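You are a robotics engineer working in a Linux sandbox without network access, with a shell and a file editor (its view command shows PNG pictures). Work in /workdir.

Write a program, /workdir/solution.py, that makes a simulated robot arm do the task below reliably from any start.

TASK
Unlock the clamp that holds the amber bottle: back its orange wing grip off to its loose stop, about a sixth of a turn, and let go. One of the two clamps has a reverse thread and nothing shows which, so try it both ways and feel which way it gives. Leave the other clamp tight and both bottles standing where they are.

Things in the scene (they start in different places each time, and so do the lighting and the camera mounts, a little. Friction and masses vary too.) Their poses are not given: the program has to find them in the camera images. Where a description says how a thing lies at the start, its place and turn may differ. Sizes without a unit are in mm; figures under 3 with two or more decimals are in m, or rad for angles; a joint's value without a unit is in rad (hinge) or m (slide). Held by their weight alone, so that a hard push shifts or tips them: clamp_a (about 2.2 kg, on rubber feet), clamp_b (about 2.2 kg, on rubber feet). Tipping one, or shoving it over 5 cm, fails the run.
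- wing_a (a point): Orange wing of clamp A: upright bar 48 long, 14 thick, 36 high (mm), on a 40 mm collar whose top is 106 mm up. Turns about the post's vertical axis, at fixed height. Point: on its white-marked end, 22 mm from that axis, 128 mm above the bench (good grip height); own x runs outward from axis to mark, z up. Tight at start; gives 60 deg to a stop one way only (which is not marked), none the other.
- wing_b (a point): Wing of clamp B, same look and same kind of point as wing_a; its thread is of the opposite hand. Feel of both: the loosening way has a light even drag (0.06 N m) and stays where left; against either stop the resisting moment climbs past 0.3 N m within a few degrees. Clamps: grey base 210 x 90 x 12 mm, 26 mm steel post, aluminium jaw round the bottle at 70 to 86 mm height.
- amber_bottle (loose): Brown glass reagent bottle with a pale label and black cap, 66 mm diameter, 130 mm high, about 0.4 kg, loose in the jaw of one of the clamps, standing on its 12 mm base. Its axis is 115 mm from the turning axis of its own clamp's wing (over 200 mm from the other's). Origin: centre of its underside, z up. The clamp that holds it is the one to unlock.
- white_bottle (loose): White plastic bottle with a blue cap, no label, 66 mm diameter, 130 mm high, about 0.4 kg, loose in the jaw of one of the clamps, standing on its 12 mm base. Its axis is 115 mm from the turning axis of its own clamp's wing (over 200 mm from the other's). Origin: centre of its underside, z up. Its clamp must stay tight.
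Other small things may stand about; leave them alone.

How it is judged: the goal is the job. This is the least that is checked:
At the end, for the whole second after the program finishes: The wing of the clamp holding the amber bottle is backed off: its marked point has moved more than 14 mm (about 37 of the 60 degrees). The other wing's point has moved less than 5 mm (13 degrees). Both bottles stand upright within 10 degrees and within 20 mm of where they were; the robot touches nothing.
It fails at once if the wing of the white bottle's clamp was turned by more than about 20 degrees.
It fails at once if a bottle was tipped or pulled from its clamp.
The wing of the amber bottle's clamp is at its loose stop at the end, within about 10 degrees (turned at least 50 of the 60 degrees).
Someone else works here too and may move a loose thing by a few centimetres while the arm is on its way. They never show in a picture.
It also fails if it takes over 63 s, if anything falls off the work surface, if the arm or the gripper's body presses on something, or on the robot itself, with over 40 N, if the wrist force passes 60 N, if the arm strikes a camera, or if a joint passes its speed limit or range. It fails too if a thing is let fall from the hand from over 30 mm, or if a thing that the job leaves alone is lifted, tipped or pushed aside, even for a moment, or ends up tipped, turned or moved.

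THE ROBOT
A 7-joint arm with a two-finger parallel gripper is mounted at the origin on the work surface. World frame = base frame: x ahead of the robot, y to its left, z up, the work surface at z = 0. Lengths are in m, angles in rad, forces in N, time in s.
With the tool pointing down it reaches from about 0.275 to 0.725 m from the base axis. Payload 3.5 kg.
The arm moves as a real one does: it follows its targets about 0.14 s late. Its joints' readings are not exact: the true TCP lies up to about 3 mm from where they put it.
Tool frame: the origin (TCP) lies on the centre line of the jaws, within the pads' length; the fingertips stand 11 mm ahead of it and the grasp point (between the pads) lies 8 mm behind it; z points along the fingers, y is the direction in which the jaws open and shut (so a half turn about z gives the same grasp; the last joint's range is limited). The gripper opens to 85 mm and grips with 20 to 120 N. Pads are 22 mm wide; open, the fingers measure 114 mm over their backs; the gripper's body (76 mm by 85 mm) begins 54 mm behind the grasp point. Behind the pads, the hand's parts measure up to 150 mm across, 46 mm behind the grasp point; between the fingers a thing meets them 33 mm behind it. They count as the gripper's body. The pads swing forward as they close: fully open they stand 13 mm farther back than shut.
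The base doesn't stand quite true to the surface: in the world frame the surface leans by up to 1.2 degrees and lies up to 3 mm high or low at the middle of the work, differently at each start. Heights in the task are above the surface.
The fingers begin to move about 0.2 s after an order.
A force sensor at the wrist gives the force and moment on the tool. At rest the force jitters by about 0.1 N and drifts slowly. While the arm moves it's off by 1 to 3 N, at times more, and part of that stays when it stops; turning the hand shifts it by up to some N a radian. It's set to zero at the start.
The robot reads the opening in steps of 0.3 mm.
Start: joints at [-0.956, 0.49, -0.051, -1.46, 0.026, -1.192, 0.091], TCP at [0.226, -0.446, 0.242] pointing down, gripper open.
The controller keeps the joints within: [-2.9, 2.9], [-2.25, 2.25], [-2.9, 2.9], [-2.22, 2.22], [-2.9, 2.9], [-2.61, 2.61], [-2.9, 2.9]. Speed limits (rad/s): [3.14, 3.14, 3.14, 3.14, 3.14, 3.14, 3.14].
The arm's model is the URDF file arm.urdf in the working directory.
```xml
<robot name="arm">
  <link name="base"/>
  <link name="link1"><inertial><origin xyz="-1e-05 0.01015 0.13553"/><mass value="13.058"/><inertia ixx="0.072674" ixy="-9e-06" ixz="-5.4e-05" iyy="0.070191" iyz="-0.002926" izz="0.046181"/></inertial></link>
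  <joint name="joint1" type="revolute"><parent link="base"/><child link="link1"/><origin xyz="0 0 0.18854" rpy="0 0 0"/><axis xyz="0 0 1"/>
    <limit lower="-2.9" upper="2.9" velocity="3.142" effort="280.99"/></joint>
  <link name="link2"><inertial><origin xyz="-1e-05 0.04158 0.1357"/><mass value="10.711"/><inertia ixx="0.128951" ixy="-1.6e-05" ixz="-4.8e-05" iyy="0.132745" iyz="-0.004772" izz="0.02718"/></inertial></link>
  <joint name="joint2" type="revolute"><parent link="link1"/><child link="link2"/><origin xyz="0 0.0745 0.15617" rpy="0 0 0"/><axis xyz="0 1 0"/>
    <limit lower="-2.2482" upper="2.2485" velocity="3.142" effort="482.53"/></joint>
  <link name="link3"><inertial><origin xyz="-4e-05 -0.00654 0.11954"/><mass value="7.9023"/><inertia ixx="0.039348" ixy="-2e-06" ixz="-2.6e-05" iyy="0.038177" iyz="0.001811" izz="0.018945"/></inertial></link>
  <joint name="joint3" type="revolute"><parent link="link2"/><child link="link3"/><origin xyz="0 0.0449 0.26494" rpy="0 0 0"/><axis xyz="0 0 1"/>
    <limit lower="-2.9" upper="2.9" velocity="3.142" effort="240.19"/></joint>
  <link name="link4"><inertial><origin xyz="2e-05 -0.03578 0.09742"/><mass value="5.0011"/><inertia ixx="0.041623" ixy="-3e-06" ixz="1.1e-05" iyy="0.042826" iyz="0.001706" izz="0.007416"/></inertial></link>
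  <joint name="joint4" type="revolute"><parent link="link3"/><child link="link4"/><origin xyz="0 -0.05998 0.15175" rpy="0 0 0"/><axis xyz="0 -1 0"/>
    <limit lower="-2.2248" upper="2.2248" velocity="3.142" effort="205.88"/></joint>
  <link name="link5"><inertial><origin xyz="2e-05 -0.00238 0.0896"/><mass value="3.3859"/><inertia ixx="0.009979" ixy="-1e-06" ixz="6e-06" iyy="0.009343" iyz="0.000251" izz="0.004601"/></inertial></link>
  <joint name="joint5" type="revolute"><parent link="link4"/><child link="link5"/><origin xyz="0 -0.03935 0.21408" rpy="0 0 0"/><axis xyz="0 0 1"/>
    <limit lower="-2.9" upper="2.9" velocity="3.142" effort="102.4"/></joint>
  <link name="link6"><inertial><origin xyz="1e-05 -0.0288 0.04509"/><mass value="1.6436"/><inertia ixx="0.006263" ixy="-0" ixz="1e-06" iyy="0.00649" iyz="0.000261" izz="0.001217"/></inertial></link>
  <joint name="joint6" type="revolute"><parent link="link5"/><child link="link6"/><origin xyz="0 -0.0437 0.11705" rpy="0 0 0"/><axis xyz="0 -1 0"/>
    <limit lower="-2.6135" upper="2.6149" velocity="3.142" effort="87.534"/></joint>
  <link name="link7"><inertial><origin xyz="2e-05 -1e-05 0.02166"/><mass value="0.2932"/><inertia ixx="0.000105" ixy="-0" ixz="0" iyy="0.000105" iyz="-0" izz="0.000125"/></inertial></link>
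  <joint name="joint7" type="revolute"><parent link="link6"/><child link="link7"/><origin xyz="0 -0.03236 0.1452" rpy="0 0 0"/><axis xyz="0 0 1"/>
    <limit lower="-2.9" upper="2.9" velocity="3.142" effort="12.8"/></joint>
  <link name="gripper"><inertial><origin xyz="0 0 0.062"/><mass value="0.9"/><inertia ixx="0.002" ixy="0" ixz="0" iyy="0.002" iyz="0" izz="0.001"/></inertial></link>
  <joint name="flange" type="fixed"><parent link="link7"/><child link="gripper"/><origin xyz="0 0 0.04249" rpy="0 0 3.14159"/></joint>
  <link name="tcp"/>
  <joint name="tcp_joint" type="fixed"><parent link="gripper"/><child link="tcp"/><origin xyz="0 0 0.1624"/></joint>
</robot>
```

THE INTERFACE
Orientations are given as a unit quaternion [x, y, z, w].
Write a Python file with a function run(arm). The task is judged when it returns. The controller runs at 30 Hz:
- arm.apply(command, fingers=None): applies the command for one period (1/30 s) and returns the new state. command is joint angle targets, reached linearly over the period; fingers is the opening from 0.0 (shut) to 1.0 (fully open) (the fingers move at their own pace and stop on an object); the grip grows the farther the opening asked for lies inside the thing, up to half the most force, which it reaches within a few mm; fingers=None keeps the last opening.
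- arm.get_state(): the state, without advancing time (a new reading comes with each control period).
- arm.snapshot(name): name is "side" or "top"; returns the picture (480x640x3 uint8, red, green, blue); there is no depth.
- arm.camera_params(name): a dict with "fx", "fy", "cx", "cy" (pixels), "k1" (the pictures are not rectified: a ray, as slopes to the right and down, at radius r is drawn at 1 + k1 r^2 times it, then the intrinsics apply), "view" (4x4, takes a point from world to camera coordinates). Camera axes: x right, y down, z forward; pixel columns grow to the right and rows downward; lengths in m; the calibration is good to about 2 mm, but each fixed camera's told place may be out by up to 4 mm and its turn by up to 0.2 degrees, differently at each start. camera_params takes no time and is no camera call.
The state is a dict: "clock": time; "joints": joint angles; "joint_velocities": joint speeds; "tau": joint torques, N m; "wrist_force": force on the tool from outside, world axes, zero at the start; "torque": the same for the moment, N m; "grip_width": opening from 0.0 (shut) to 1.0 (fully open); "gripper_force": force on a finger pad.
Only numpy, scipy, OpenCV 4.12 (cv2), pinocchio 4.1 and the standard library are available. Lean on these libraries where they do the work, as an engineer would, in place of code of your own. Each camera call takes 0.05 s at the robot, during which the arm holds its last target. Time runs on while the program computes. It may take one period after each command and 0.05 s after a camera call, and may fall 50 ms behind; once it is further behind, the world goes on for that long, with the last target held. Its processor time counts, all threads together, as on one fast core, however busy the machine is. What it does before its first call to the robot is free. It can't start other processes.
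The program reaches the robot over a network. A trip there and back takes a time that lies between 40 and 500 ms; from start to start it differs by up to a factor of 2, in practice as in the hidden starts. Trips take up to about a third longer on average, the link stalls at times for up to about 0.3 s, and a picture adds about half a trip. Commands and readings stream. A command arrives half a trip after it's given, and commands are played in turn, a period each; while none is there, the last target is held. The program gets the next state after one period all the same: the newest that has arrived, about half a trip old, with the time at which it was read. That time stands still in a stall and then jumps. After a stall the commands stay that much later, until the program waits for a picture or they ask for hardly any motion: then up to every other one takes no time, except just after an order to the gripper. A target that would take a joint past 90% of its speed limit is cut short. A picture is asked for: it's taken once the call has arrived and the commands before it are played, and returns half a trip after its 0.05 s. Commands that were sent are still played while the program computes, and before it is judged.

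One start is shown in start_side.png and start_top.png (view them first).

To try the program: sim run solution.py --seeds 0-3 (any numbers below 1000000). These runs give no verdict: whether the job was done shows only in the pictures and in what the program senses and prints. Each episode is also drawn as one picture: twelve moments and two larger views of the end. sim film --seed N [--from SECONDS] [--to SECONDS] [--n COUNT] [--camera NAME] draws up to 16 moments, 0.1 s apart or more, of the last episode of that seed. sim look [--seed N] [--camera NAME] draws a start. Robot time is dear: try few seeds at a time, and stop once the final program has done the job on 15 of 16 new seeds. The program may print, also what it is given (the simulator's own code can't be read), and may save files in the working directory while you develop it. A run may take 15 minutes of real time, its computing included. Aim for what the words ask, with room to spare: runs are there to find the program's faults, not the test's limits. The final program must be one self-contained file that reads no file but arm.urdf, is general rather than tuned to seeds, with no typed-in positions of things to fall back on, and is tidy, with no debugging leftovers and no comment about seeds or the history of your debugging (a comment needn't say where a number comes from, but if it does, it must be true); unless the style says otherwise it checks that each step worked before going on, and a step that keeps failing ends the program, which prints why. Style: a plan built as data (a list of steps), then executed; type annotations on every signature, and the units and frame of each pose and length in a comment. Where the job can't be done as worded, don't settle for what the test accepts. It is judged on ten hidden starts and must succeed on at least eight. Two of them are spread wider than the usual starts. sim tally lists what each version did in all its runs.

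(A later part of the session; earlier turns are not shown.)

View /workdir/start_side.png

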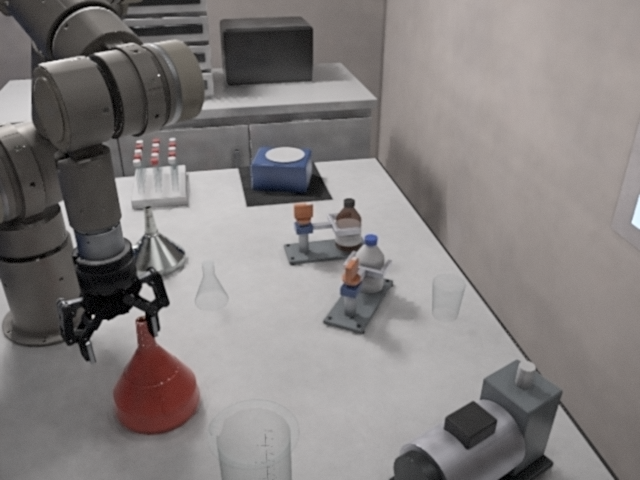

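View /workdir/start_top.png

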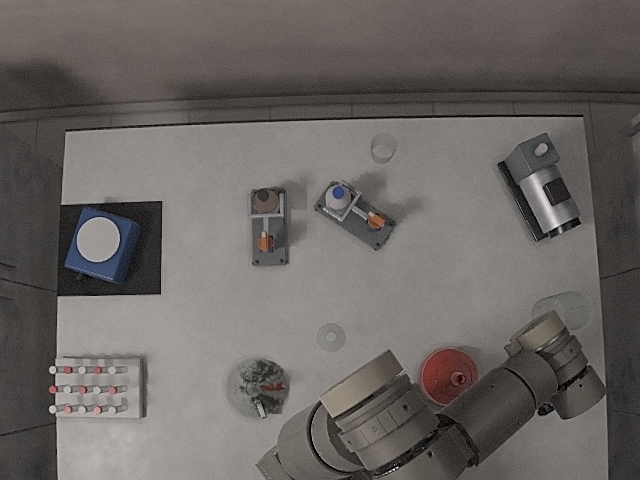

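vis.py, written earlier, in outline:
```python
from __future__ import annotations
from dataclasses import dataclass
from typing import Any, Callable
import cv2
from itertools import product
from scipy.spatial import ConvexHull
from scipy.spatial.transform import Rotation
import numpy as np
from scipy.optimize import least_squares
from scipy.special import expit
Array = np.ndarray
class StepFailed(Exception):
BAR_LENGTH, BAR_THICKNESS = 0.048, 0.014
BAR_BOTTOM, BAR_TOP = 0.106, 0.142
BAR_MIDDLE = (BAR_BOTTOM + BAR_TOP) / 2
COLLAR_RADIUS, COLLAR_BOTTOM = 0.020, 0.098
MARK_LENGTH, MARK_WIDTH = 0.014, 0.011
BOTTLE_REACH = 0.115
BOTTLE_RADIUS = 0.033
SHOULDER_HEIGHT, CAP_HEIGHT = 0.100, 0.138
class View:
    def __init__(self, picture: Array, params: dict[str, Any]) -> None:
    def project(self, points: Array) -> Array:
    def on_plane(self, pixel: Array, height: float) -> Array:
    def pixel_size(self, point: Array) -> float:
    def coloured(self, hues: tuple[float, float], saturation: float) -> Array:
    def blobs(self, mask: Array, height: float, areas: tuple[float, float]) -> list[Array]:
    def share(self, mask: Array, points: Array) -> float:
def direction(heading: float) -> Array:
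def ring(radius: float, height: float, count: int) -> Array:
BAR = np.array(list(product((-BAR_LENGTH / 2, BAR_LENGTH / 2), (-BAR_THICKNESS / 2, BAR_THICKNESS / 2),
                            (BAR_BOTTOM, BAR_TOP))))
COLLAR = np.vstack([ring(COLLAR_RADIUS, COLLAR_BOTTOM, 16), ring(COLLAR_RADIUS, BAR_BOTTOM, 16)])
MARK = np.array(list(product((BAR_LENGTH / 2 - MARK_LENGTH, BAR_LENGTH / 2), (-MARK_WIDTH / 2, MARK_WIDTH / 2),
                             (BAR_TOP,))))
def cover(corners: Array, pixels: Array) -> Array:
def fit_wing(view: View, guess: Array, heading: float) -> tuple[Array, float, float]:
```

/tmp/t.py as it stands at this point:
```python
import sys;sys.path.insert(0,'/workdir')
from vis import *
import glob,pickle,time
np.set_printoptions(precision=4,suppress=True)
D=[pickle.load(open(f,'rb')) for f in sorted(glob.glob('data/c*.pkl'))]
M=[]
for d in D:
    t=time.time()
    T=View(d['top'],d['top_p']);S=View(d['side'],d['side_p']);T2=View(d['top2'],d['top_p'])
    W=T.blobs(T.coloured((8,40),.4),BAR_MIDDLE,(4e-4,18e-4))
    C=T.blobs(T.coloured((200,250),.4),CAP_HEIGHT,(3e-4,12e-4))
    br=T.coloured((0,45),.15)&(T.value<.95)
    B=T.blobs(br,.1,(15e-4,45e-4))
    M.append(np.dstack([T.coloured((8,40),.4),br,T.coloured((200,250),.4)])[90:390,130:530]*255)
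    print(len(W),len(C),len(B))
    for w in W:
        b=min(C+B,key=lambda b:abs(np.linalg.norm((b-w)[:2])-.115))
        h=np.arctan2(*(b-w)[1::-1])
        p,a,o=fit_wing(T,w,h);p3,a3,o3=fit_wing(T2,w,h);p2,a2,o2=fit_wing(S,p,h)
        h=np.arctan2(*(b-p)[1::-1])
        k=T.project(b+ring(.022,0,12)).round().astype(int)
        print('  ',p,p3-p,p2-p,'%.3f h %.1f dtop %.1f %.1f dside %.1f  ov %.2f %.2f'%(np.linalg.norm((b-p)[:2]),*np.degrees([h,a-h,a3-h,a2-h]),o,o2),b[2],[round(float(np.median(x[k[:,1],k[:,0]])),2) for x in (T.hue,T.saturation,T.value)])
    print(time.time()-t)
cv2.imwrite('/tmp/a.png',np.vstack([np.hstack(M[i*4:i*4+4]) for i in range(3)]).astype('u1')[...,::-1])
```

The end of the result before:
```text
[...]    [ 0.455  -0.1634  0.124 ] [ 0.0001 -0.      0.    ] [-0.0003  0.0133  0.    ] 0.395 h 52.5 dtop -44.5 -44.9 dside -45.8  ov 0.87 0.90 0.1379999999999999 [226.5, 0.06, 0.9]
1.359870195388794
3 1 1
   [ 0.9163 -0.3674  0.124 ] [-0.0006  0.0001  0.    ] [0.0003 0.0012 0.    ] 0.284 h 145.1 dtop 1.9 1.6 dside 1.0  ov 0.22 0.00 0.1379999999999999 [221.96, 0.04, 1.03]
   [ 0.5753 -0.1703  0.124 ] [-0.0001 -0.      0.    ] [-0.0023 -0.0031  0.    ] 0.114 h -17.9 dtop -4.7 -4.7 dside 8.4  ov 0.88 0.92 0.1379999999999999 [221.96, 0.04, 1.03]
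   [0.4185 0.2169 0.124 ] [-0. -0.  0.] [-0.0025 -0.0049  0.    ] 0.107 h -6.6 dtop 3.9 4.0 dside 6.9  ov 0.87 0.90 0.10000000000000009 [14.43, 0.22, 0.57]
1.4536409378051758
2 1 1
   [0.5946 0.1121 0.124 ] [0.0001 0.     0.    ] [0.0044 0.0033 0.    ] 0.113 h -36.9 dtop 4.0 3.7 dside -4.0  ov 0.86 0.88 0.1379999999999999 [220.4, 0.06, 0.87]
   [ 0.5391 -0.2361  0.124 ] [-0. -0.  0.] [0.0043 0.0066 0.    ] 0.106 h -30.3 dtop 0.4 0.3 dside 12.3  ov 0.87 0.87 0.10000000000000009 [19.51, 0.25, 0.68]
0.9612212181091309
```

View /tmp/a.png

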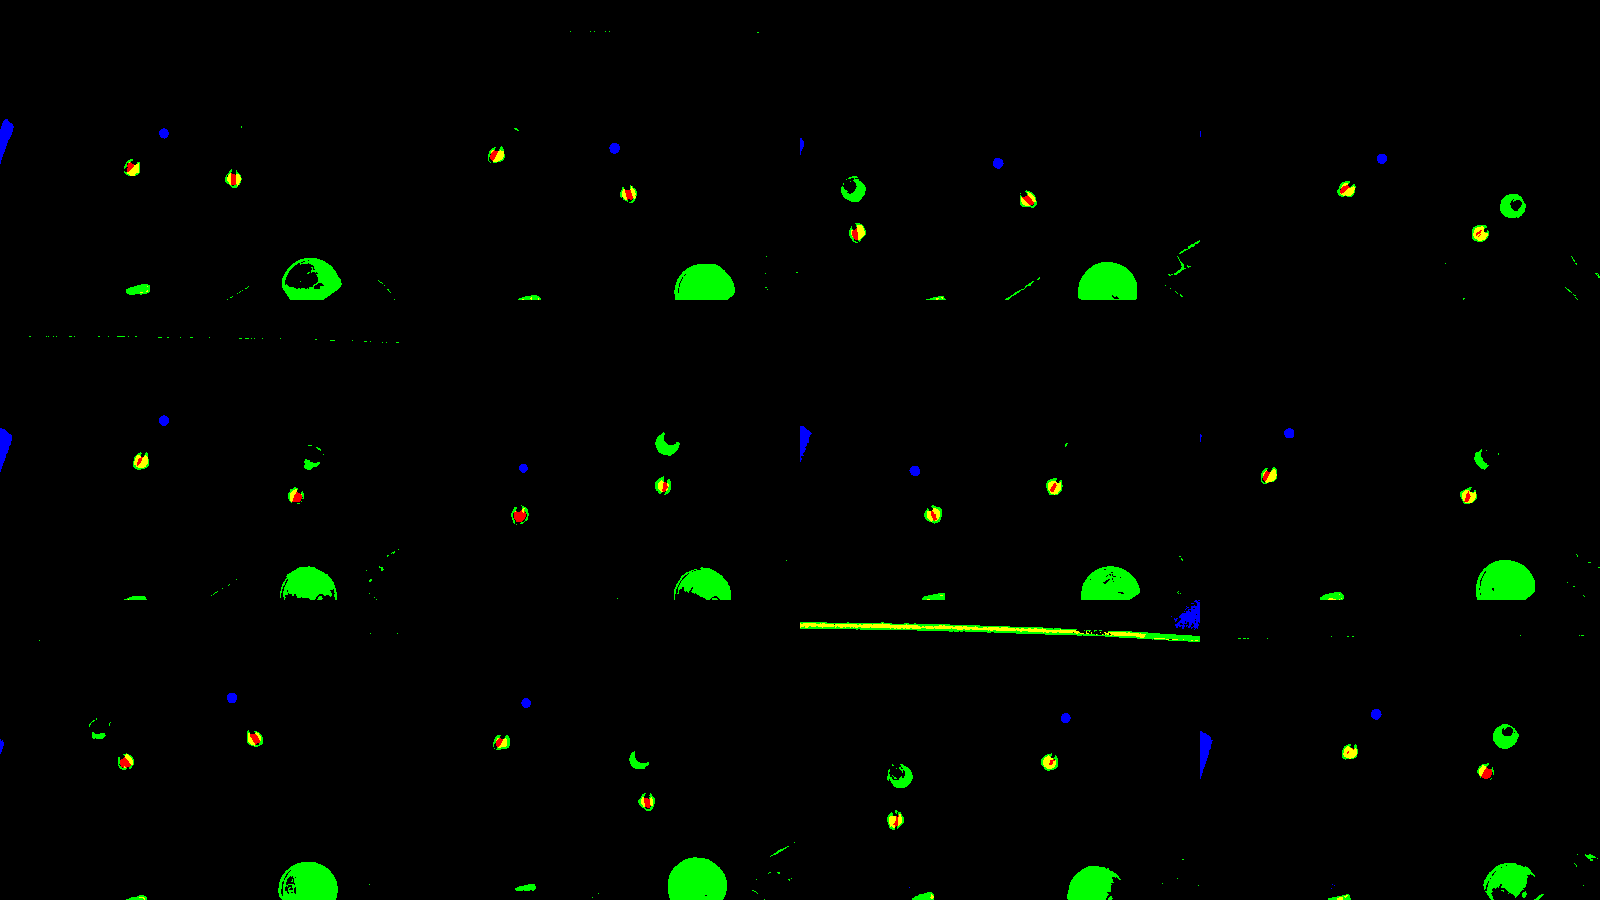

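```bash
cd /workdir; cat > /tmp/t.py <<'E'
import sys;sys.path.insert(0,'/workdir')
from vis import *
from scipy.ndimage import map_coordinates as mc
import glob,pickle,time
np.set_printoptions(precision=3,suppress=True)
D=[pickle.load(open(f,'rb')) for f in sorted(glob.glob('data/c*.pkl'))]
M=[]
H=np.radians(np.arange(-180,180,1.))
def sweep(V,img,w,pts):
    c=np.column_stack([np.cos(H),np.sin(H),0*H])*.115+[w[0],w[1],0]
    px=V.project(c[:,None]+pts[None])
    return mc(img,px.T[::-1],order=1,mode='nearest').reshape(len(H),-1)
for d in D:
    T=View(d['top'],d['top_p']);S=View(d['side'],d['side_p'])
    W=T.blobs(T.coloured((8,40),.4),BAR_MIDDLE,(4e-4,18e-4))
    for w in W:
        if w[0]>.8: continue
        R,G,B=cv2.split(T.rgb)
        sh=np.vstack([ring(.022,.108,16),ring(.028,.098,20)])
        cap=np.vstack([ring(.004,.142,4),ring(.008,.142,8),ring(.012,.142,12)])
        red=(R-B)/(R+G+B+.1)
        br=np.median(sweep(T,np.clip(red,-.1,.12),w,sh),1); bl=np.median(sweep(T,-red,w,cap),1)
        i=br.argmax();j=bl.argmax()
        h=H[j] if bl[j]>.15 else H[i]
        p,a,o=fit_wing(T,w,h)
        dk=sweep(T,R,p,cap).mean(1)/sweep(T,R,p,ring(.019,.13,16)).mean(1)
        near=np.abs(H-h)<.3
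        k=np.where(near,dk,9).argmin()
        print(p,'brown %.3f @%d  blue %.3f @%d | cap %d (%.2f) sil %.1f'%(br[i],np.degrees(H[i]),bl[j],np.degrees(H[j]),np.degrees(H[k]),dk[k],np.degrees(a)))
        # rectified patch along the heading
        u,v=np.meshgrid(np.linspace(-.065,.065,130),np.linspace(.175,-.065,240))
        P=p*[1,1,0]+v[...,None]*direction(H[k])-u[...,None]*direction(H[k]+np.pi/2)+[0,0,.082]
        px=T.project(P).reshape(240,130,2).astype('f4')
        im=cv2.remap(d['top'],px[...,0],px[...,1],cv2.INTER_CUBIC); im=cv2.resize(im,None,fx=1.5,fy=1.5); im[::4,97]=(0,255,0)
        M.append(im)
cv2.imwrite('/tmp/a.png',np.vstack([np.hstack(M[i*8:i*8+8]) for i in range(3)]).astype('u1')[...,::-1])
E
python /tmp/t.py
```

View /tmp/a.png

```text
[0.533 0.159 0.124] brown 0.004 @-86  blue 0.217 @-40 | cap -43 (0.48) sil -41.3
[ 0.511 -0.098  0.124] brown 0.033 @2  blue 0.008 @-14 | cap 2 (0.51) sil -0.9
[0.593 0.224 0.124] brown 0.029 @-28  blue 0.011 @-59 | cap -31 (0.54) sil -30.3
[ 0.492 -0.109  0.124] brown 0.003 @-22  blue 0.251 @17 | cap 17 (0.46) sil 14.0
[ 0.474 -0.09   0.124] brown 0.002 @-155  blue 0.250 @38 | cap 40 (0.51) sil 35.0
[0.398 0.343 0.124] brown 0.068 @10  blue 0.010 @-18 | cap 9 (0.64) sil 7.5
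[0.504 0.096 0.124] brown 0.003 @-97  blue 0.248 @-49 | cap -50 (0.41) sil -50.9
[ 0.397 -0.243  0.124] brown 0.079 @-50  blue 0.004 @-31 | cap -51 (0.59) sil -51.9
[0.576 0.131 0.124] brown 0.004 @-135  blue 0.246 @-29 | cap -29 (0.43) sil -26.6
[ 0.491 -0.267  0.124] brown 0.043 @-23  blue 0.004 @-43 | cap -24 (0.58) sil -25.6
[ 0.521 -0.203  0.124] brown 0.071 @-7  blue 0.002 @-29 | cap -7 (0.72) sil -8.9
[0.442 0.16  0.124] brown 0.001 @-77  blue 0.182 @-5 | cap -5 (0.56) sil -6.1
[ 0.51  -0.154  0.124] brown 0.035 @-27  blue 0.008 @-48 | cap -28 (0.55) sil -28.3
[0.432 0.148 0.124] brown 0.002 @-170  blue 0.243 @27 | cap 25 (0.49) sil 28.0
[0.534 0.298 0.124] brown 0.000 @-74  blue 0.244 @-28 | cap -29 (0.48) sil -29.4
[ 0.473 -0.207  0.124] brown 0.043 @-26  blue 0.005 @-47 | cap -28 (0.55) sil -29.2
[ 0.638 -0.172  0.124] brown 0.001 @-14  blue 0.249 @27 | cap 29 (0.47) sil 29.6
[0.585 0.16  0.124] brown 0.045 @37  blue 0.007 @59 | cap 36 (0.57) sil 35.7
[0.599 0.212 0.124] brown 0.001 @-172  blue 0.211 @-29 | cap -33 (0.54) sil -32.4
[ 0.455 -0.163  0.124] brown 0.048 @8  blue 0.010 @29 | cap 7 (0.65) sil 3.7
[ 0.575 -0.17   0.124] brown 0.001 @111  blue 0.221 @-19 | cap -18 (0.47) sil -22.6
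[0.418 0.217 0.124] brown 0.063 @-1  blue 0.009 @-25 | cap -2 (0.49) sil -2.1
[0.595 0.112 0.124] brown 0.001 @-96  blue 0.262 @-37 | cap -37 (0.52) sil -33.0
[ 0.539 -0.236  0.124] brown 0.081 @-31  blue 0.004 @-51 | cap -29 (0.54) sil -29.9
```

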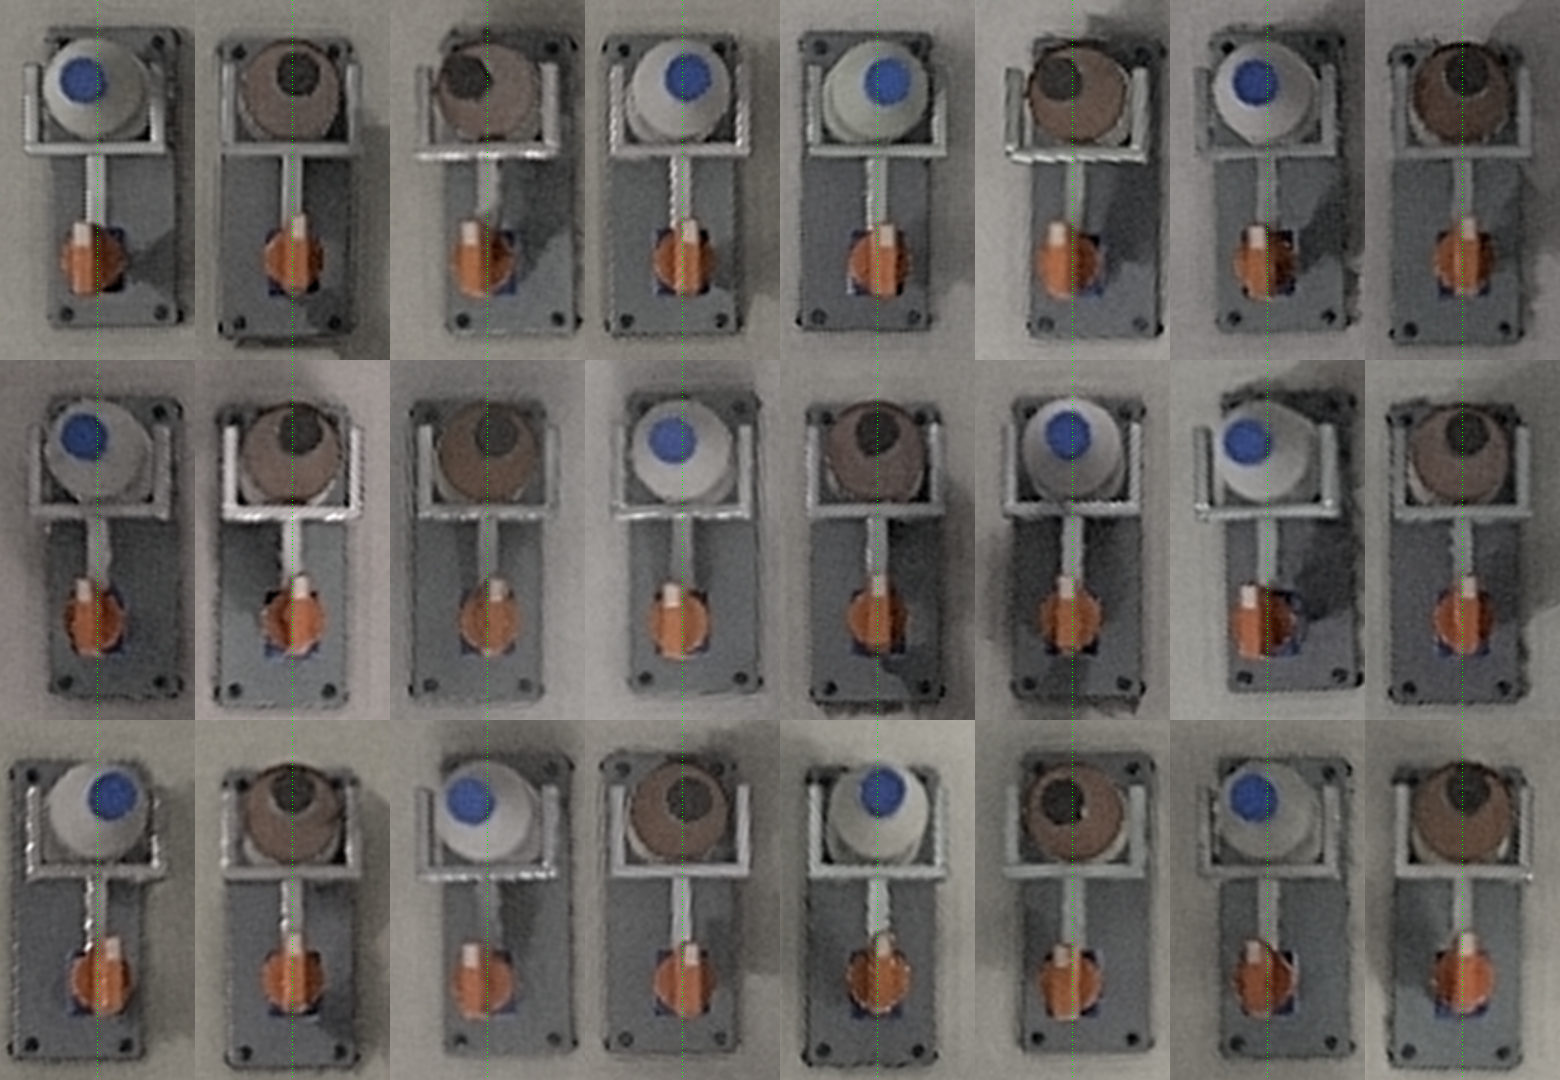

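```bash
cd /workdir; cat > solution.py <<'E'
"""Unlock the clamp that holds the amber bottle.

The cameras find the right wing to within some millimetres. The fingers then find its axis by touch, so that
the grip does not drag the clamp. The hand tries both ways, turns the way that gives until it feels the stop,
and lets go.

Units are m, rad, s, N and N m. "World" is the robot's base frame. A heading is an angle about world z, from
world x. A pose is [x, y, z, heading]: the TCP (m, world) with the tool pointing down, and the heading (rad)
of the line along which the jaws open.
"""
from __future__ import annotations

from dataclasses import dataclass, field
from itertools import product
from typing import Any, Callable

import cv2
import numpy as np
import pinocchio as pin
from scipy.ndimage import map_coordinates
from scipy.optimize import least_squares
from scipy.signal import argrelmin
from scipy.spatial import ConvexHull
from scipy.special import expit

Array = np.ndarray
DEG = np.pi / 180

# The clamp (m; heights are above the bench).
BAR_LENGTH, BAR_THICKNESS = 0.048, 0.014
BAR_BOTTOM, BAR_TOP = 0.106, 0.142
BAR_MIDDLE = (BAR_BOTTOM + BAR_TOP) / 2
COLLAR_RADIUS, COLLAR_BOTTOM = 0.020, 0.098
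MARK_LENGTH, MARK_WIDTH = 0.014, 0.011
BOTTLE_REACH = 0.115  # from the wing's axis to its bottle's
CAP_TOP = 0.142
WING_TRAVEL = 60 * DEG  # rad, from stop to stop

# The robot.
PERIOD = 1 / 30  # s
FULL_OPENING = 0.085  # m
TRAVEL_HEIGHT = 0.300  # m, world z of the TCP on the way to the clamp
HOVER_RISE = 0.070  # m, TCP above the middle of the bar while it is clear of the wing
GRIP_RISE = 0.007  # m, TCP above the middle of the bar while it holds the wing

# Seeing.
EDGE_BLUR = 0.4  # pixels
MIN_OVERLAP = 0.65  # of the wing's model with the orange in a picture
MOVED = 0.006  # m, a shift of the wing between two pictures that calls for a new look

# Feeling.
BUMP_FORCE = 7.0  # N, ends a descent
TOUCH_FORCE = 0.8  # N, a finger has met the bar
TOUCH_RANGE = 0.012  # m, to each side of the bar, over which the fingers close slowly
TOUCH_SPEED = 0.005  # m/s of the opening
SQUEEZE = 0.003  # m, the opening asked for lies this far inside the bar
STOP_MOMENT = 0.20  # N m, well over the drag of the loosening way
TRIAL_TURN = 8 * DEG  # rad
FEEL_RATE, TURN_RATE = 4 * DEG, 14 * DEG  # rad/s, where a stop may come and where none is due


class StepFailed(Exception):
    """A step did not achieve what it is for; the message says why."""


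def direction(heading: float | Array) -> Array:
    """The level unit vector or vectors (world) at a heading or headings (rad)."""
    return np.stack([np.cos(heading), np.sin(heading), np.zeros_like(heading)], axis=-1)


def ring(radius: float, height: float, count: int) -> Array:
    """Points (count x 3; m) on a level circle round the z axis; radius and height in m."""
    return radius * direction(np.linspace(0, 2 * np.pi, count, endpoint=False)) + [0, 0, height]


def block(start: float, end: float, width: float, heights: tuple[float, ...]) -> Array:
    """Corners (n x 3; m) of a block that lies along the x axis from start to end; all in m."""
    return np.array(list(product((start, end), (-width / 2, width / 2), heights)))


# ---------------------------------------------------------------- seeing

# The wing's convex parts (m; origin on its axis at the bench, x towards the mark, z up).
BAR = block(-BAR_LENGTH / 2, BAR_LENGTH / 2, BAR_THICKNESS, (BAR_BOTTOM, BAR_TOP))
MARK = block(BAR_LENGTH / 2 - MARK_LENGTH, BAR_LENGTH / 2, MARK_WIDTH, (BAR_TOP,))
COLLAR = np.vstack([ring(COLLAR_RADIUS, COLLAR_BOTTOM, 16), ring(COLLAR_RADIUS, BAR_BOTTOM, 16)])
# Points on a bottle as seen from above (m; origin on its axis at the bench, z up).
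CAP = np.vstack([ring(0.004, CAP_TOP, 4), ring(0.008, CAP_TOP, 8), ring(0.012, CAP_TOP, 12)])
ROUND_CAP = ring(0.019, 0.130, 16)
SHOULDER = np.vstack([ring(0.022, 0.108, 16), ring(0.028, 0.098, 20)])


class View:
    """One picture with its calibration, its colours balanced so that the bench is white."""

    def __init__(self, picture: Array, params: dict[str, Any]) -> None:
        self.matrix = np.array([[params["fx"], 0, params["cx"]], [0, params["fy"], params["cy"]], [0, 0, 1]])
        self.distortion = np.array([params["k1"], 0.0, 0.0, 0.0])
        view = np.asarray(params["view"], float)
        self.rotation, self.shift = view[:3, :3], view[:3, 3]  # world to camera; shift in m
        self.centre = -self.rotation.T @ self.shift  # m, world
        rgb = cv2.GaussianBlur(picture.astype(np.float32), (0, 0), 0.7)
        self.rgb = rgb / np.median(rgb[160:360:4, 200:440:4].reshape(-1, 3), axis=0)

    def project(self, points: Array) -> Array:
        """Pixels (n x 2; column, row) of points (m, world)."""
        local = np.reshape(points, (-1, 3)) @ self.rotation.T + self.shift
        return cv2.projectPoints(local, np.zeros(3), np.zeros(3), self.matrix, self.distortion)[0][:, 0]

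    def on_plane(self, pixel: Array, height: float) -> Array:
        """The point (m, world) that a pixel shows at a height (m, world z)."""
        slopes = cv2.undistortPoints(np.array([[pixel]], float), self.matrix, self.distortion)[0, 0]
        ray = self.rotation.T @ np.append(slopes, 1.0)
        return self.centre + ray * (height - self.centre[2]) / ray[2]

    def pixel_size(self, point: Array) -> float:
        """The length (m) that one pixel covers at a point (m, world)."""
        return float((self.rotation @ point + self.shift)[2] / self.matrix[0, 0])

    def colours(self, points: Array) -> Array:
        """Red, green and blue (3 x ...) at points (... x 3; m, world)."""
        where = self.project(points).T[::-1]
        samples = [map_coordinates(self.rgb[..., k], where, order=1, mode="nearest") for k in range(3)]
        return np.reshape(samples, (3, *points.shape[:-1]))

    def orange_spots(self, saturation: float, areas: tuple[float, float]) -> list[Array]:
        """Centres (m, world, at the bar's height) of the orange blobs within a range of area (m^2)."""
        hsv = cv2.cvtColor(self.rgb, cv2.COLOR_RGB2HSV)  # hue in degrees
        _, _, stats, centres = cv2.connectedComponentsWithStats(cv2.inRange(hsv, (7, saturation, 0.2), (42, 1, 99)))
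        spots = [(count, self.on_plane(centre, BAR_MIDDLE))
                 for count, centre in zip(stats[1:, cv2.CC_STAT_AREA], centres[1:]) if count > 20]
        return [spot for count, spot in spots if areas[0] < count * self.pixel_size(spot) ** 2 < areas[1]]


@dataclass(frozen=True)
class Wing:
    """A wing as one camera sees it."""
    middle: Array  # m, world: on the axis, halfway up the bar
    heading: float  # rad, world: from the axis to the mark
    overlap: float  # 0 to 1, of the model with the orange in the picture


def cover(corners: Array, pixels: Array) -> Array:
    """How far (0 to 1) each pixel lies within the blurred convex hull of some corners (pixels)."""
    sides = ConvexHull(corners).equations
    return expit(-(pixels @ sides[:, :2].T + sides[:, 2]).max(axis=1) / EDGE_BLUR)


def fit_wing(view: View, guess: Array, heading: float) -> Wing:
    """Slide the wing's outline, at a heading (rad, world), level from a guess (m, world) onto the orange."""
    half = int(0.040 / view.pixel_size(guess))
    window = np.mgrid[-half:half + 1, -half:half + 1].reshape(2, -1).T + np.round(view.project(guess)).astype(int)
    pixels = np.clip(window, 0, np.array(view.rgb.shape[1::-1]) - 1)
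    red, _, blue = view.rgb[pixels[:, 1], pixels[:, 0]].T
    warmth = (red - blue) / np.sqrt(red + 0.05)
    seen = np.clip(2 * warmth / max(np.percentile(warmth, 92), 0.1) - 0.4, 0, 1)
    turn = pin.utils.rotate("z", float(heading))

    def drawn(xy: Array) -> Array:
        foot = np.append(xy, guess[2] - BAR_MIDDLE)  # m, world
        bar, collar, mark = (cover(view.project(part @ turn.T + foot), pixels) for part in (BAR, COLLAR, MARK))
        return np.maximum(bar, collar) * (1 - mark)

    best = least_squares(lambda xy: drawn(xy) - seen, guess[:2], x_scale=0.003, ftol=1e-3, max_nfev=15).x
    model = drawn(best)
    return Wing(np.append(best, guess[2]), heading, np.minimum(model, seen).sum() / np.maximum(model, seen).sum())


def bottles_round(top: View, axis: Array) -> list[tuple[str, float]]:
    """Kind ("amber" or "white") and heading (rad, world) of each bottle at a jaw's reach from an axis (m, world)."""
    headings = np.arange(-180, 180) * DEG
    feet = (axis * [1, 1, 0] + BOTTLE_REACH * direction(headings))[:, None]  # m, world
    cap, round_cap, shoulder = (top.colours(feet + part) for part in (CAP, ROUND_CAP, SHOULDER))
    cap_warmth, glass_warmth = (np.median((c[0] - c[2]) / (c.sum(axis=0) + 0.1), axis=1) for c in (cap, shoulder))
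    cap_darkness = cap[0].mean(axis=1) / (round_cap[0].mean(axis=1) + 0.01)  # both caps are poor in red
    found = []
    for k in argrelmin(cap_darkness, order=8, mode="wrap")[0]:
        if cap_darkness[k] < 0.7 and cap_warmth[k] < -0.10:
            found.append(("white", headings[k]))
        elif cap_darkness[k] < 0.9 and 0.012 < glass_warmth[k] < 0.18:
            found.append(("amber", headings[k]))
    return found


def wing_from_above(top: View) -> Wing:
    """The wing of the amber bottle's clamp. A tight wing's mark points at its own bottle."""
    amber = []
    for spot in top.orange_spots(0.36, (4e-4, 18e-4)):
        axis = fit_wing(top, spot, 0.0).middle
        fits = [(kind, fit_wing(top, axis, heading)) for kind, heading in bottles_round(top, axis)]
        fits = [(kind, wing) for kind, wing in fits if wing.overlap > MIN_OVERLAP]
        if fits and all(kind == "amber" for kind, _ in fits):
            amber.append(max((wing for _, wing in fits), key=lambda wing: wing.overlap))
    if len(amber) != 1:
        raise StepFailed(f"the top camera shows {len(amber)} wings with an amber bottle")
    rough = amber[0]
    headings = [heading for _, heading in bottles_round(top, rough.middle)] or [rough.heading]
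    return fit_wing(top, rough.middle, max(headings, key=lambda heading: np.cos(heading - rough.heading)))


def wing_from_side(side: View, expected: Wing) -> Wing:
    """The wing in the side picture, near where it is expected."""
    wing = fit_wing(side, fit_wing(side, expected.middle, expected.heading).middle, expected.heading)
    if wing.overlap < MIN_OVERLAP:
        raise StepFailed("the side camera does not show the wing where it is expected")
    return wing


def triangulate(sightings: list[tuple[View, Wing]]) -> Array:
    """The middle of the bar (m, world) that agrees best with each camera and with the bar's known height."""
    def misfit(point: Array) -> Array:
        across = [(view.project(point) - view.project(wing.middle))[0] * view.pixel_size(point)
                  for view, wing in sightings]  # m, across each line of sight
        return np.append(across, 0.7 * (point[2] - BAR_MIDDLE))

    return least_squares(misfit, sightings[0][1].middle, x_scale=0.003).x


# ---------------------------------------------------------------- moving and feeling

class Hand:
    """The arm, driven by poses with the tool pointing down."""

    def __init__(self, arm: Any) -> None:
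        self.model = pin.buildModelFromUrdf("arm.urdf")
        self.data = self.model.createData()
        self.tcp = self.model.getFrameId("tcp")
        self.arm = arm
        self.state: dict[str, Any] = arm.get_state()
        self.joints = np.array(self.state["joints"], float)  # rad, last commanded
        self.pose = self.pose_at(self.joints)  # last commanded
        self.opening = FULL_OPENING  # m, last commanded

    def pose_at(self, joints: Array) -> Array:
        """The pose at some joint angles (rad)."""
        pin.framesForwardKinematics(self.model, self.data, np.asarray(joints, float))
        frame = self.data.oMf[self.tcp]
        return np.append(frame.translation, np.arctan2(frame.rotation[1, 1], frame.rotation[0, 1]))

    def joints_for(self, pose: Array, seed: Array) -> Array:
        """Joint angles (rad) near a seed (rad) that reach a pose; joint 3 is left as it is."""
        jaws, down = direction(pose[3]), np.array([0.0, 0.0, -1.0])
        goal = np.column_stack([np.cross(jaws, down), jaws, down])
        joints, free = seed.copy(), [0, 1, 3, 4, 5, 6]
        for _ in range(50):
            pin.framesForwardKinematics(self.model, self.data, joints)
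            frame = self.data.oMf[self.tcp]
            error = np.append(pose[:3] - frame.translation, pin.log3(goal @ frame.rotation.T))
            if np.linalg.norm(error) < 1e-6 and np.all(np.abs(joints) < self.model.upperPositionLimit - 0.02):
                return joints
            jacobian = pin.computeFrameJacobian(self.model, self.data, joints, self.tcp, pin.LOCAL_WORLD_ALIGNED)
            joints[free] += np.clip(np.linalg.lstsq(jacobian[:, free], error, rcond=1e-4)[0], -0.3, 0.3)
        raise StepFailed(f"the pose {np.round(pose, 3)} is out of reach")

    def measured(self) -> Array:
        """The pose that the joints report, its heading within half a turn of the commanded one."""
        pose = self.pose_at(self.state["joints"])
        pose[3] = self.pose[3] + (pose[3] - self.pose[3] + np.pi) % (2 * np.pi) - np.pi
        return pose

    def width(self) -> float:
        """The opening (m) that the gripper reports."""
        return self.state["grip_width"] * FULL_OPENING

    def wrench(self) -> Array:
        """The newest force (N) and moment (N m) on the tool, world axes."""
        return np.append(self.state["wrist_force"], self.state["torque"])

    def look(self, camera: str) -> View:
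        """Take a picture."""
        return View(self.arm.snapshot(camera), self.arm.camera_params(camera))

    def tick(self, pose: Array | None = None) -> None:
        """Command a pose, or hold the last one, for one period."""
        if pose is not None:
            self.joints, self.pose = self.joints_for(pose, self.joints), pose.copy()
        self.state = self.arm.apply(self.joints, float(np.clip(self.opening / FULL_OPENING, 0, 1)))

    def hold_until(self, done: Callable[[], bool], patience: float) -> bool:
        """Hold until something is so, for at most some seconds; tells whether it came to be so."""
        for _ in range(round(patience / PERIOD)):
            self.tick()
            if done():
                return True
        return False

    def mean_wrench(self, duration: float = 0.25) -> Array:
        """Hold, and average the wrench (N, N m; world axes) over some seconds of the robot's clock."""
        start, readings = self.state["clock"], {}
        while self.state["clock"] < start + duration:
            self.tick()
            readings[self.state["clock"]] = self.wrench()
        return np.mean(list(readings.values()), axis=0)

    def settle(self) -> None:
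        """Hold until the readings show the arm at rest at its target."""
        def arrived() -> bool:
            error = self.measured() - self.pose
            return bool(np.linalg.norm(error[:3]) < 0.0007 and abs(error[3]) < 0.4 * DEG
                        and np.abs(self.state["joint_velocities"]).max() < 0.012)

        if not self.hold_until(arrived, 2.0) and np.linalg.norm((self.measured() - self.pose)[:3]) > 0.005:
            raise StepFailed("the arm does not reach its target")

    def glide(self, goal: Array, speed: float = 0.25, bumped: Callable[[], bool] | None = None) -> bool:
        """Move smoothly along a line to a pose at a mean speed (m/s); False if a bump cut the move short."""
        start = self.pose
        duration = max(np.linalg.norm((goal - start)[:3]) / speed, abs(goal[3] - start[3]) / 1.1, 0.35)
        for phase in np.linspace(0, 1, int(duration / PERIOD) + 2)[1:]:
            self.tick(start + (goal - start) * (1 - np.cos(np.pi * phase)) / 2)
            if bumped is not None and bumped():
                return False
        return True

    def open_to(self, opening: float) -> None:
        """Set the free fingers to an opening (m) and wait for them."""
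        self.opening = opening
        if not self.hold_until(lambda: abs(self.width() - opening) < 0.0015, 3.0):
            raise StepFailed(f"the fingers stand at {self.width() * 1000:.1f} mm, not {opening * 1000:.1f} mm")


# ---------------------------------------------------------------- the steps

@dataclass
class Job:
    """What the steps find out and hand on to each other."""
    hand: Hand
    lookout: Array  # pose from which the arm hides neither clamp
    seen_from_side: Wing | None = None
    grip: Array = field(default_factory=lambda: np.zeros(4))  # pose that holds the tight wing
    quarter_turn: float = 0.0  # rad, from the grip's heading to the one with the jaws at the bar's ends
    free_moment: float = 0.0  # N m, read about world z while the hand touches nothing
    tight: float = 0.0  # rad, the hand's heading at the tight stop
    way: float = 0.0  # +1 if the wing loosens anticlockwise seen from above, -1 if clockwise


def shifted(pose: Array, rise: float = 0.0, turn: float = 0.0) -> Array:
    """A pose raised (m) and turned (rad) about world z."""
    return pose + [0, 0, rise, turn]


def travel(hand: Hand, goal: Array) -> None:
    """Go to a pose: up, over the things on the bench on an arc round the base, and down."""
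    hand.glide(shifted(hand.pose, TRAVEL_HEIGHT - hand.pose[2]), 0.12)
    ends = np.array([[np.hypot(p[0], p[1]), np.arctan2(p[1], p[0]), p[3]] for p in (hand.pose, goal)])  # m, rad, rad
    change = ends[1] - ends[0]
    duration = max(abs(change[0]) / 0.2, abs(change[1]) / 0.55, abs(change[2] - change[1]) / 1.0, 0.5)
    for phase in np.linspace(0, 1, int(duration / PERIOD) + 2)[1:]:
        radius, bearing, heading = ends[0] + change * (1 - np.cos(np.pi * phase)) / 2
        hand.tick(np.append(radius * direction(bearing) + [0, 0, TRAVEL_HEIGHT], heading))
    hand.glide(goal, 0.12)
    hand.settle()


def find_wing(job: Job) -> None:
    """Locate the amber bottle's wing with both cameras and choose how to hold it."""
    top, side = job.hand.look("top"), job.hand.look("side")
    wing = wing_from_above(top)
    job.seen_from_side = wing_from_side(side, wing)
    middle = triangulate([(top, wing), (side, job.seen_from_side)])
    # Of the two equal grips, take the one that leaves the last joint nearest the middle of its range.
    lookout = job.lookout
    neutral = lookout[3] + np.arctan2(middle[1], middle[0]) - np.arctan2(lookout[1], lookout[0])  # rad, heading
    twist = (wing.heading - neutral) % np.pi - np.pi / 2  # rad
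    job.grip = np.append(middle + [0, 0, GRIP_RISE], neutral + twist)
    job.quarter_turn = -np.copysign(np.pi / 2, twist)
    print(f"wing at {np.round(middle, 4)} m, heading {wing.heading / DEG:.0f} deg")


def hover(job: Job) -> None:
    """Bring the hand over the wing, and check that the wing is still where it was seen."""
    travel(job.hand, shifted(job.grip, HOVER_RISE - GRIP_RISE, job.quarter_turn))
    now = wing_from_side(job.hand.look("side"), job.seen_from_side)
    shift = np.linalg.norm(now.middle - job.seen_from_side.middle)
    print(f"wing shift {shift * 1000:.1f} mm")
    if shift > MOVED:
        raise StepFailed(f"the wing has moved by {shift * 1000:.0f} mm")


def lower(job: Job) -> None:
    """Lower the open fingers past the bar's two ends."""
    hand = job.hand
    free = hand.mean_wrench()

    def bumped() -> bool:
        return bool(np.linalg.norm((hand.wrench() - free)[:3]) > BUMP_FORCE)

    if hand.glide(shifted(job.grip, 0, job.quarter_turn), 0.035, bumped):
        hand.settle()
    if bumped():
        raise StepFailed("the hand met something on its way down")


def centre_by_touch(job: Job, size: float) -> None:
    """Close slowly on the bar, of a size (m) between the jaws, until a finger meets it; then centre on it."""
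    hand = job.hand
    hand.open_to(size + 2 * TOUCH_RANGE)
    hand.settle()
    free, jaws = hand.mean_wrench(), direction(hand.pose[3])
    job.free_moment = free[5]
    push = 0.0  # N, along the jaws
    while abs(push) < TOUCH_FORCE and hand.state["gripper_force"] < 3 * TOUCH_FORCE:
        if hand.opening < size - 0.008:
            raise StepFailed("the fingers did not meet the bar")
        hand.opening -= TOUCH_SPEED * PERIOD
        hand.tick()
        push = (hand.wrench() - free)[:3] @ jaws
    width = hand.width()
    offset = np.sign(push) * max(width - size, 0) / 2  # m, along the jaws
    print(f"touched at {width * 1000:.1f} mm with {push:.1f} N: the bar lies {offset * 1000:+.1f} mm off")
    hand.opening = width + 0.004
    job.grip[:3] += offset * jaws
    hand.glide(np.append(job.grip[:3], hand.pose[3]), 0.02)


def centre_lengthwise(job: Job) -> None:
    """Find the middle of the bar's length."""
    centre_by_touch(job, BAR_LENGTH)


def centre_crosswise(job: Job) -> None:
    """Swing the open jaws round to the bar's flat sides and find the middle of its thickness."""
    job.hand.open_to(FULL_OPENING)
    job.hand.glide(job.grip)
    job.hand.settle()
    centre_by_touch(job, BAR_THICKNESS)


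def grip(job: Job) -> None:
    """Close on the bar, and check that it is held."""
    hand = job.hand
    hand.settle()
    while hand.opening > BAR_THICKNESS - SQUEEZE:
        hand.opening -= 2 * TOUCH_SPEED * PERIOD
        hand.tick()
    held = hand.hold_until(lambda: hand.state["gripper_force"] > 10, 2.0)
    hand.mean_wrench(0.4)
    if not held or abs(hand.width() - BAR_THICKNESS) > 0.004:
        raise StepFailed(f"the bar is not held: {hand.width() * 1000:.1f} mm, {hand.state['gripper_force']:.0f} N")


def turn_until_stopped(job: Job, goal: float, rate: float) -> float | None:
    """Turn to a heading (rad) at a rate (rad/s). Returns the heading (rad) where a stop was felt, if one was."""
    hand = job.hand
    way = np.sign(goal - hand.pose[3])

    def stopped() -> bool:
        return bool(-way * (hand.wrench()[5] - job.free_moment) > STOP_MOMENT)

    while not stopped() and abs(goal - hand.pose[3]) > 1e-6:
        hand.tick(shifted(hand.pose, turn=np.clip(goal - hand.pose[3], -rate * PERIOD, rate * PERIOD)))
    if not stopped():
        hand.hold_until(lambda: stopped() or abs(hand.measured()[3] - goal) < 0.5 * DEG, 1.5)
    return hand.measured()[3] if stopped() else None


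def try_both_ways(job: Job) -> None:
    """Turn a little each way: one way must give and the other must not."""
    hand, stops = job.hand, {}
    for way in (1.0, -1.0):
        stops[way] = turn_until_stopped(job, job.grip[3] + way * TRIAL_TURN, FEEL_RATE)
        hand.glide(job.grip)
        hand.settle()
    giving = [way for way, stop in stops.items() if stop is None]
    if len(giving) != 1:
        raise StepFailed(f"the wing gives in {len(giving)} of the two ways")
    job.way, job.tight = giving[0], stops[-giving[0]]
    print(f"it gives {'anticlockwise' if job.way > 0 else 'clockwise'}; tight at {(job.tight - job.grip[3]) / DEG:.1f}")


def back_off(job: Job) -> None:
    """Turn the way that gives until the loose stop is felt, and take the load off it."""
    hand = job.hand
    stop = turn_until_stopped(job, job.tight + job.way * (WING_TRAVEL - 4 * DEG), TURN_RATE)
    if stop is None:
        stop = turn_until_stopped(job, job.tight + job.way * (WING_TRAVEL + 15 * DEG), FEEL_RATE)
    if stop is None:
        raise StepFailed("no loose stop was felt")
    turned = job.way * (stop - job.tight)
    hand.glide(np.append(job.grip[:3], stop - job.way * 1 * DEG))
    hand.settle()
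    print(f"the hand turned {turned / DEG:.1f} deg from stop to stop")
    if turned < WING_TRAVEL - 3 * DEG:
        raise StepFailed(f"the wing stuck after {turned / DEG:.0f} deg")


def let_go(job: Job) -> None:
    """Open the fingers and lift the hand clear."""
    hand = job.hand
    hand.open_to(max(hand.opening, 0.060))
    hand.glide(shifted(hand.pose, max(job.grip[2] + HOVER_RISE - hand.pose[2], 0)), 0.08)
    hand.settle()


@dataclass(frozen=True)
class Step:
    """One entry of the plan. Its action checks its own result and raises StepFailed if that is wrong."""
    name: str
    action: Callable[[Job], None]


PLAN = [
    Step("find the wing", find_wing),
    Step("hover", hover),
    Step("lower", lower),
    Step("centre lengthwise", centre_lengthwise),
    Step("centre crosswise", centre_crosswise),
    Step("grip", grip),
    Step("try both ways", try_both_ways),
    Step("back off", back_off),
    Step("let go", let_go),
]


def run(arm: Any) -> None:
    """Carry out the plan."""
    hand = Hand(arm)
    job = Job(hand, hand.pose.copy())
    for step in PLAN:
        print(f"{hand.state['clock']:.1f} {step.name}")
        try:
            step.action(job)
        except StepFailed as why:
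            print("failed", why)
            return
E
cat > wrap.txt <<'E'

_run=run
def run(arm):
    import pickle,time
    L=[];P=[]
    class W:
        def get_state(s): return arm.get_state()
        def camera_params(s,n): return arm.camera_params(n)
        def snapshot(s,n):
            im=arm.snapshot(n);P.append((n,im,arm.camera_params(n)));return im
        def apply(s,q,f=None):
            st=arm.apply(q,f);L.append((np.array(q),f,dict(st)));return st
    try: _run(W())
    finally:
        nm='data/r%d.pkl'%time.time_ns();print(nm)
        pickle.dump((L,P),open(nm,'wb'))
E
cat > /tmp/t.py <<'E'
import sys;sys.path.insert(0,'/workdir')
from solution import *
import glob,pickle,time
np.set_printoptions(precision=4,suppress=True)
for f in sorted(glob.glob('data/c*.pkl')):
    d=pickle.load(open(f,'rb'));t=time.process_time()
    T=View(d['top'],d['top_p']);S=View(d['side'],d['side_p'])
    w=wing_from_above(T);s=wing_from_side(S,w)
    print(w.middle,round(w.heading/DEG),round(w.overlap,2),s.middle-w.middle,round(s.overlap,2),triangulate([(T,w),(S,s)]),round(time.process_time()-t,2))
E
python /tmp/t.py
```

```text
[ 0.5109 -0.0984  0.124 ] 2 0.84 [-0.0017 -0.0078  0.    ] 0.88 [ 0.5107 -0.0993  0.1215] 0.53
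[0.593 0.224 0.124] -31 0.87 [-0.005   0.0077  0.    ] 0.88 [0.5898 0.2244 0.1262] 0.33
[0.3982 0.3434 0.124 ] 9 0.88 [ 0.0037 -0.0114  0.    ] 0.86 [0.4002 0.3433 0.1209] 0.39
[ 0.3965 -0.2433  0.124 ] -51 0.89 [-0.0046 -0.0034  0.    ] 0.82 [ 0.3943 -0.2438  0.1228] 0.34
[ 0.4907 -0.2665  0.124 ] -24 0.84 [0.0007 0.0104 0.    ] 0.87 [ 0.4904 -0.2647  0.1278] 0.38
[ 0.521  -0.2027  0.124 ] -7 0.87 [0.0012 0.0101 0.    ] 0.93 [ 0.5209 -0.2012  0.1275] 0.38
[ 0.5101 -0.154   0.124 ] -28 0.87 [-0.0043  0.0024  0.    ] 0.86 [ 0.5077 -0.1535  0.1249] 0.35
[ 0.4734 -0.2067  0.124 ] -28 0.87 [-0.0005 -0.0032  0.    ] 0.83 [ 0.4734 -0.2072  0.1229] 0.42
[0.5851 0.1602 0.124 ] 36 0.87 [-0.0109  0.0009  0.    ] 0.84 [0.5795 0.1606 0.1245] 0.26
[ 0.455  -0.1636  0.124 ] 7 0.86 [-0.0003  0.0134  0.    ] 0.9 [ 0.4545 -0.1617  0.1287] 0.26
[0.4185 0.2168 0.124 ] -2 0.87 [-0.0024 -0.005   0.    ] 0.89 [0.4174 0.2166 0.1226] 0.29
[ 0.539 -0.236  0.124] -30 0.85 [0.0043 0.0066 0.    ] 0.86 [ 0.5405 -0.2351  0.1264] 0.3
```

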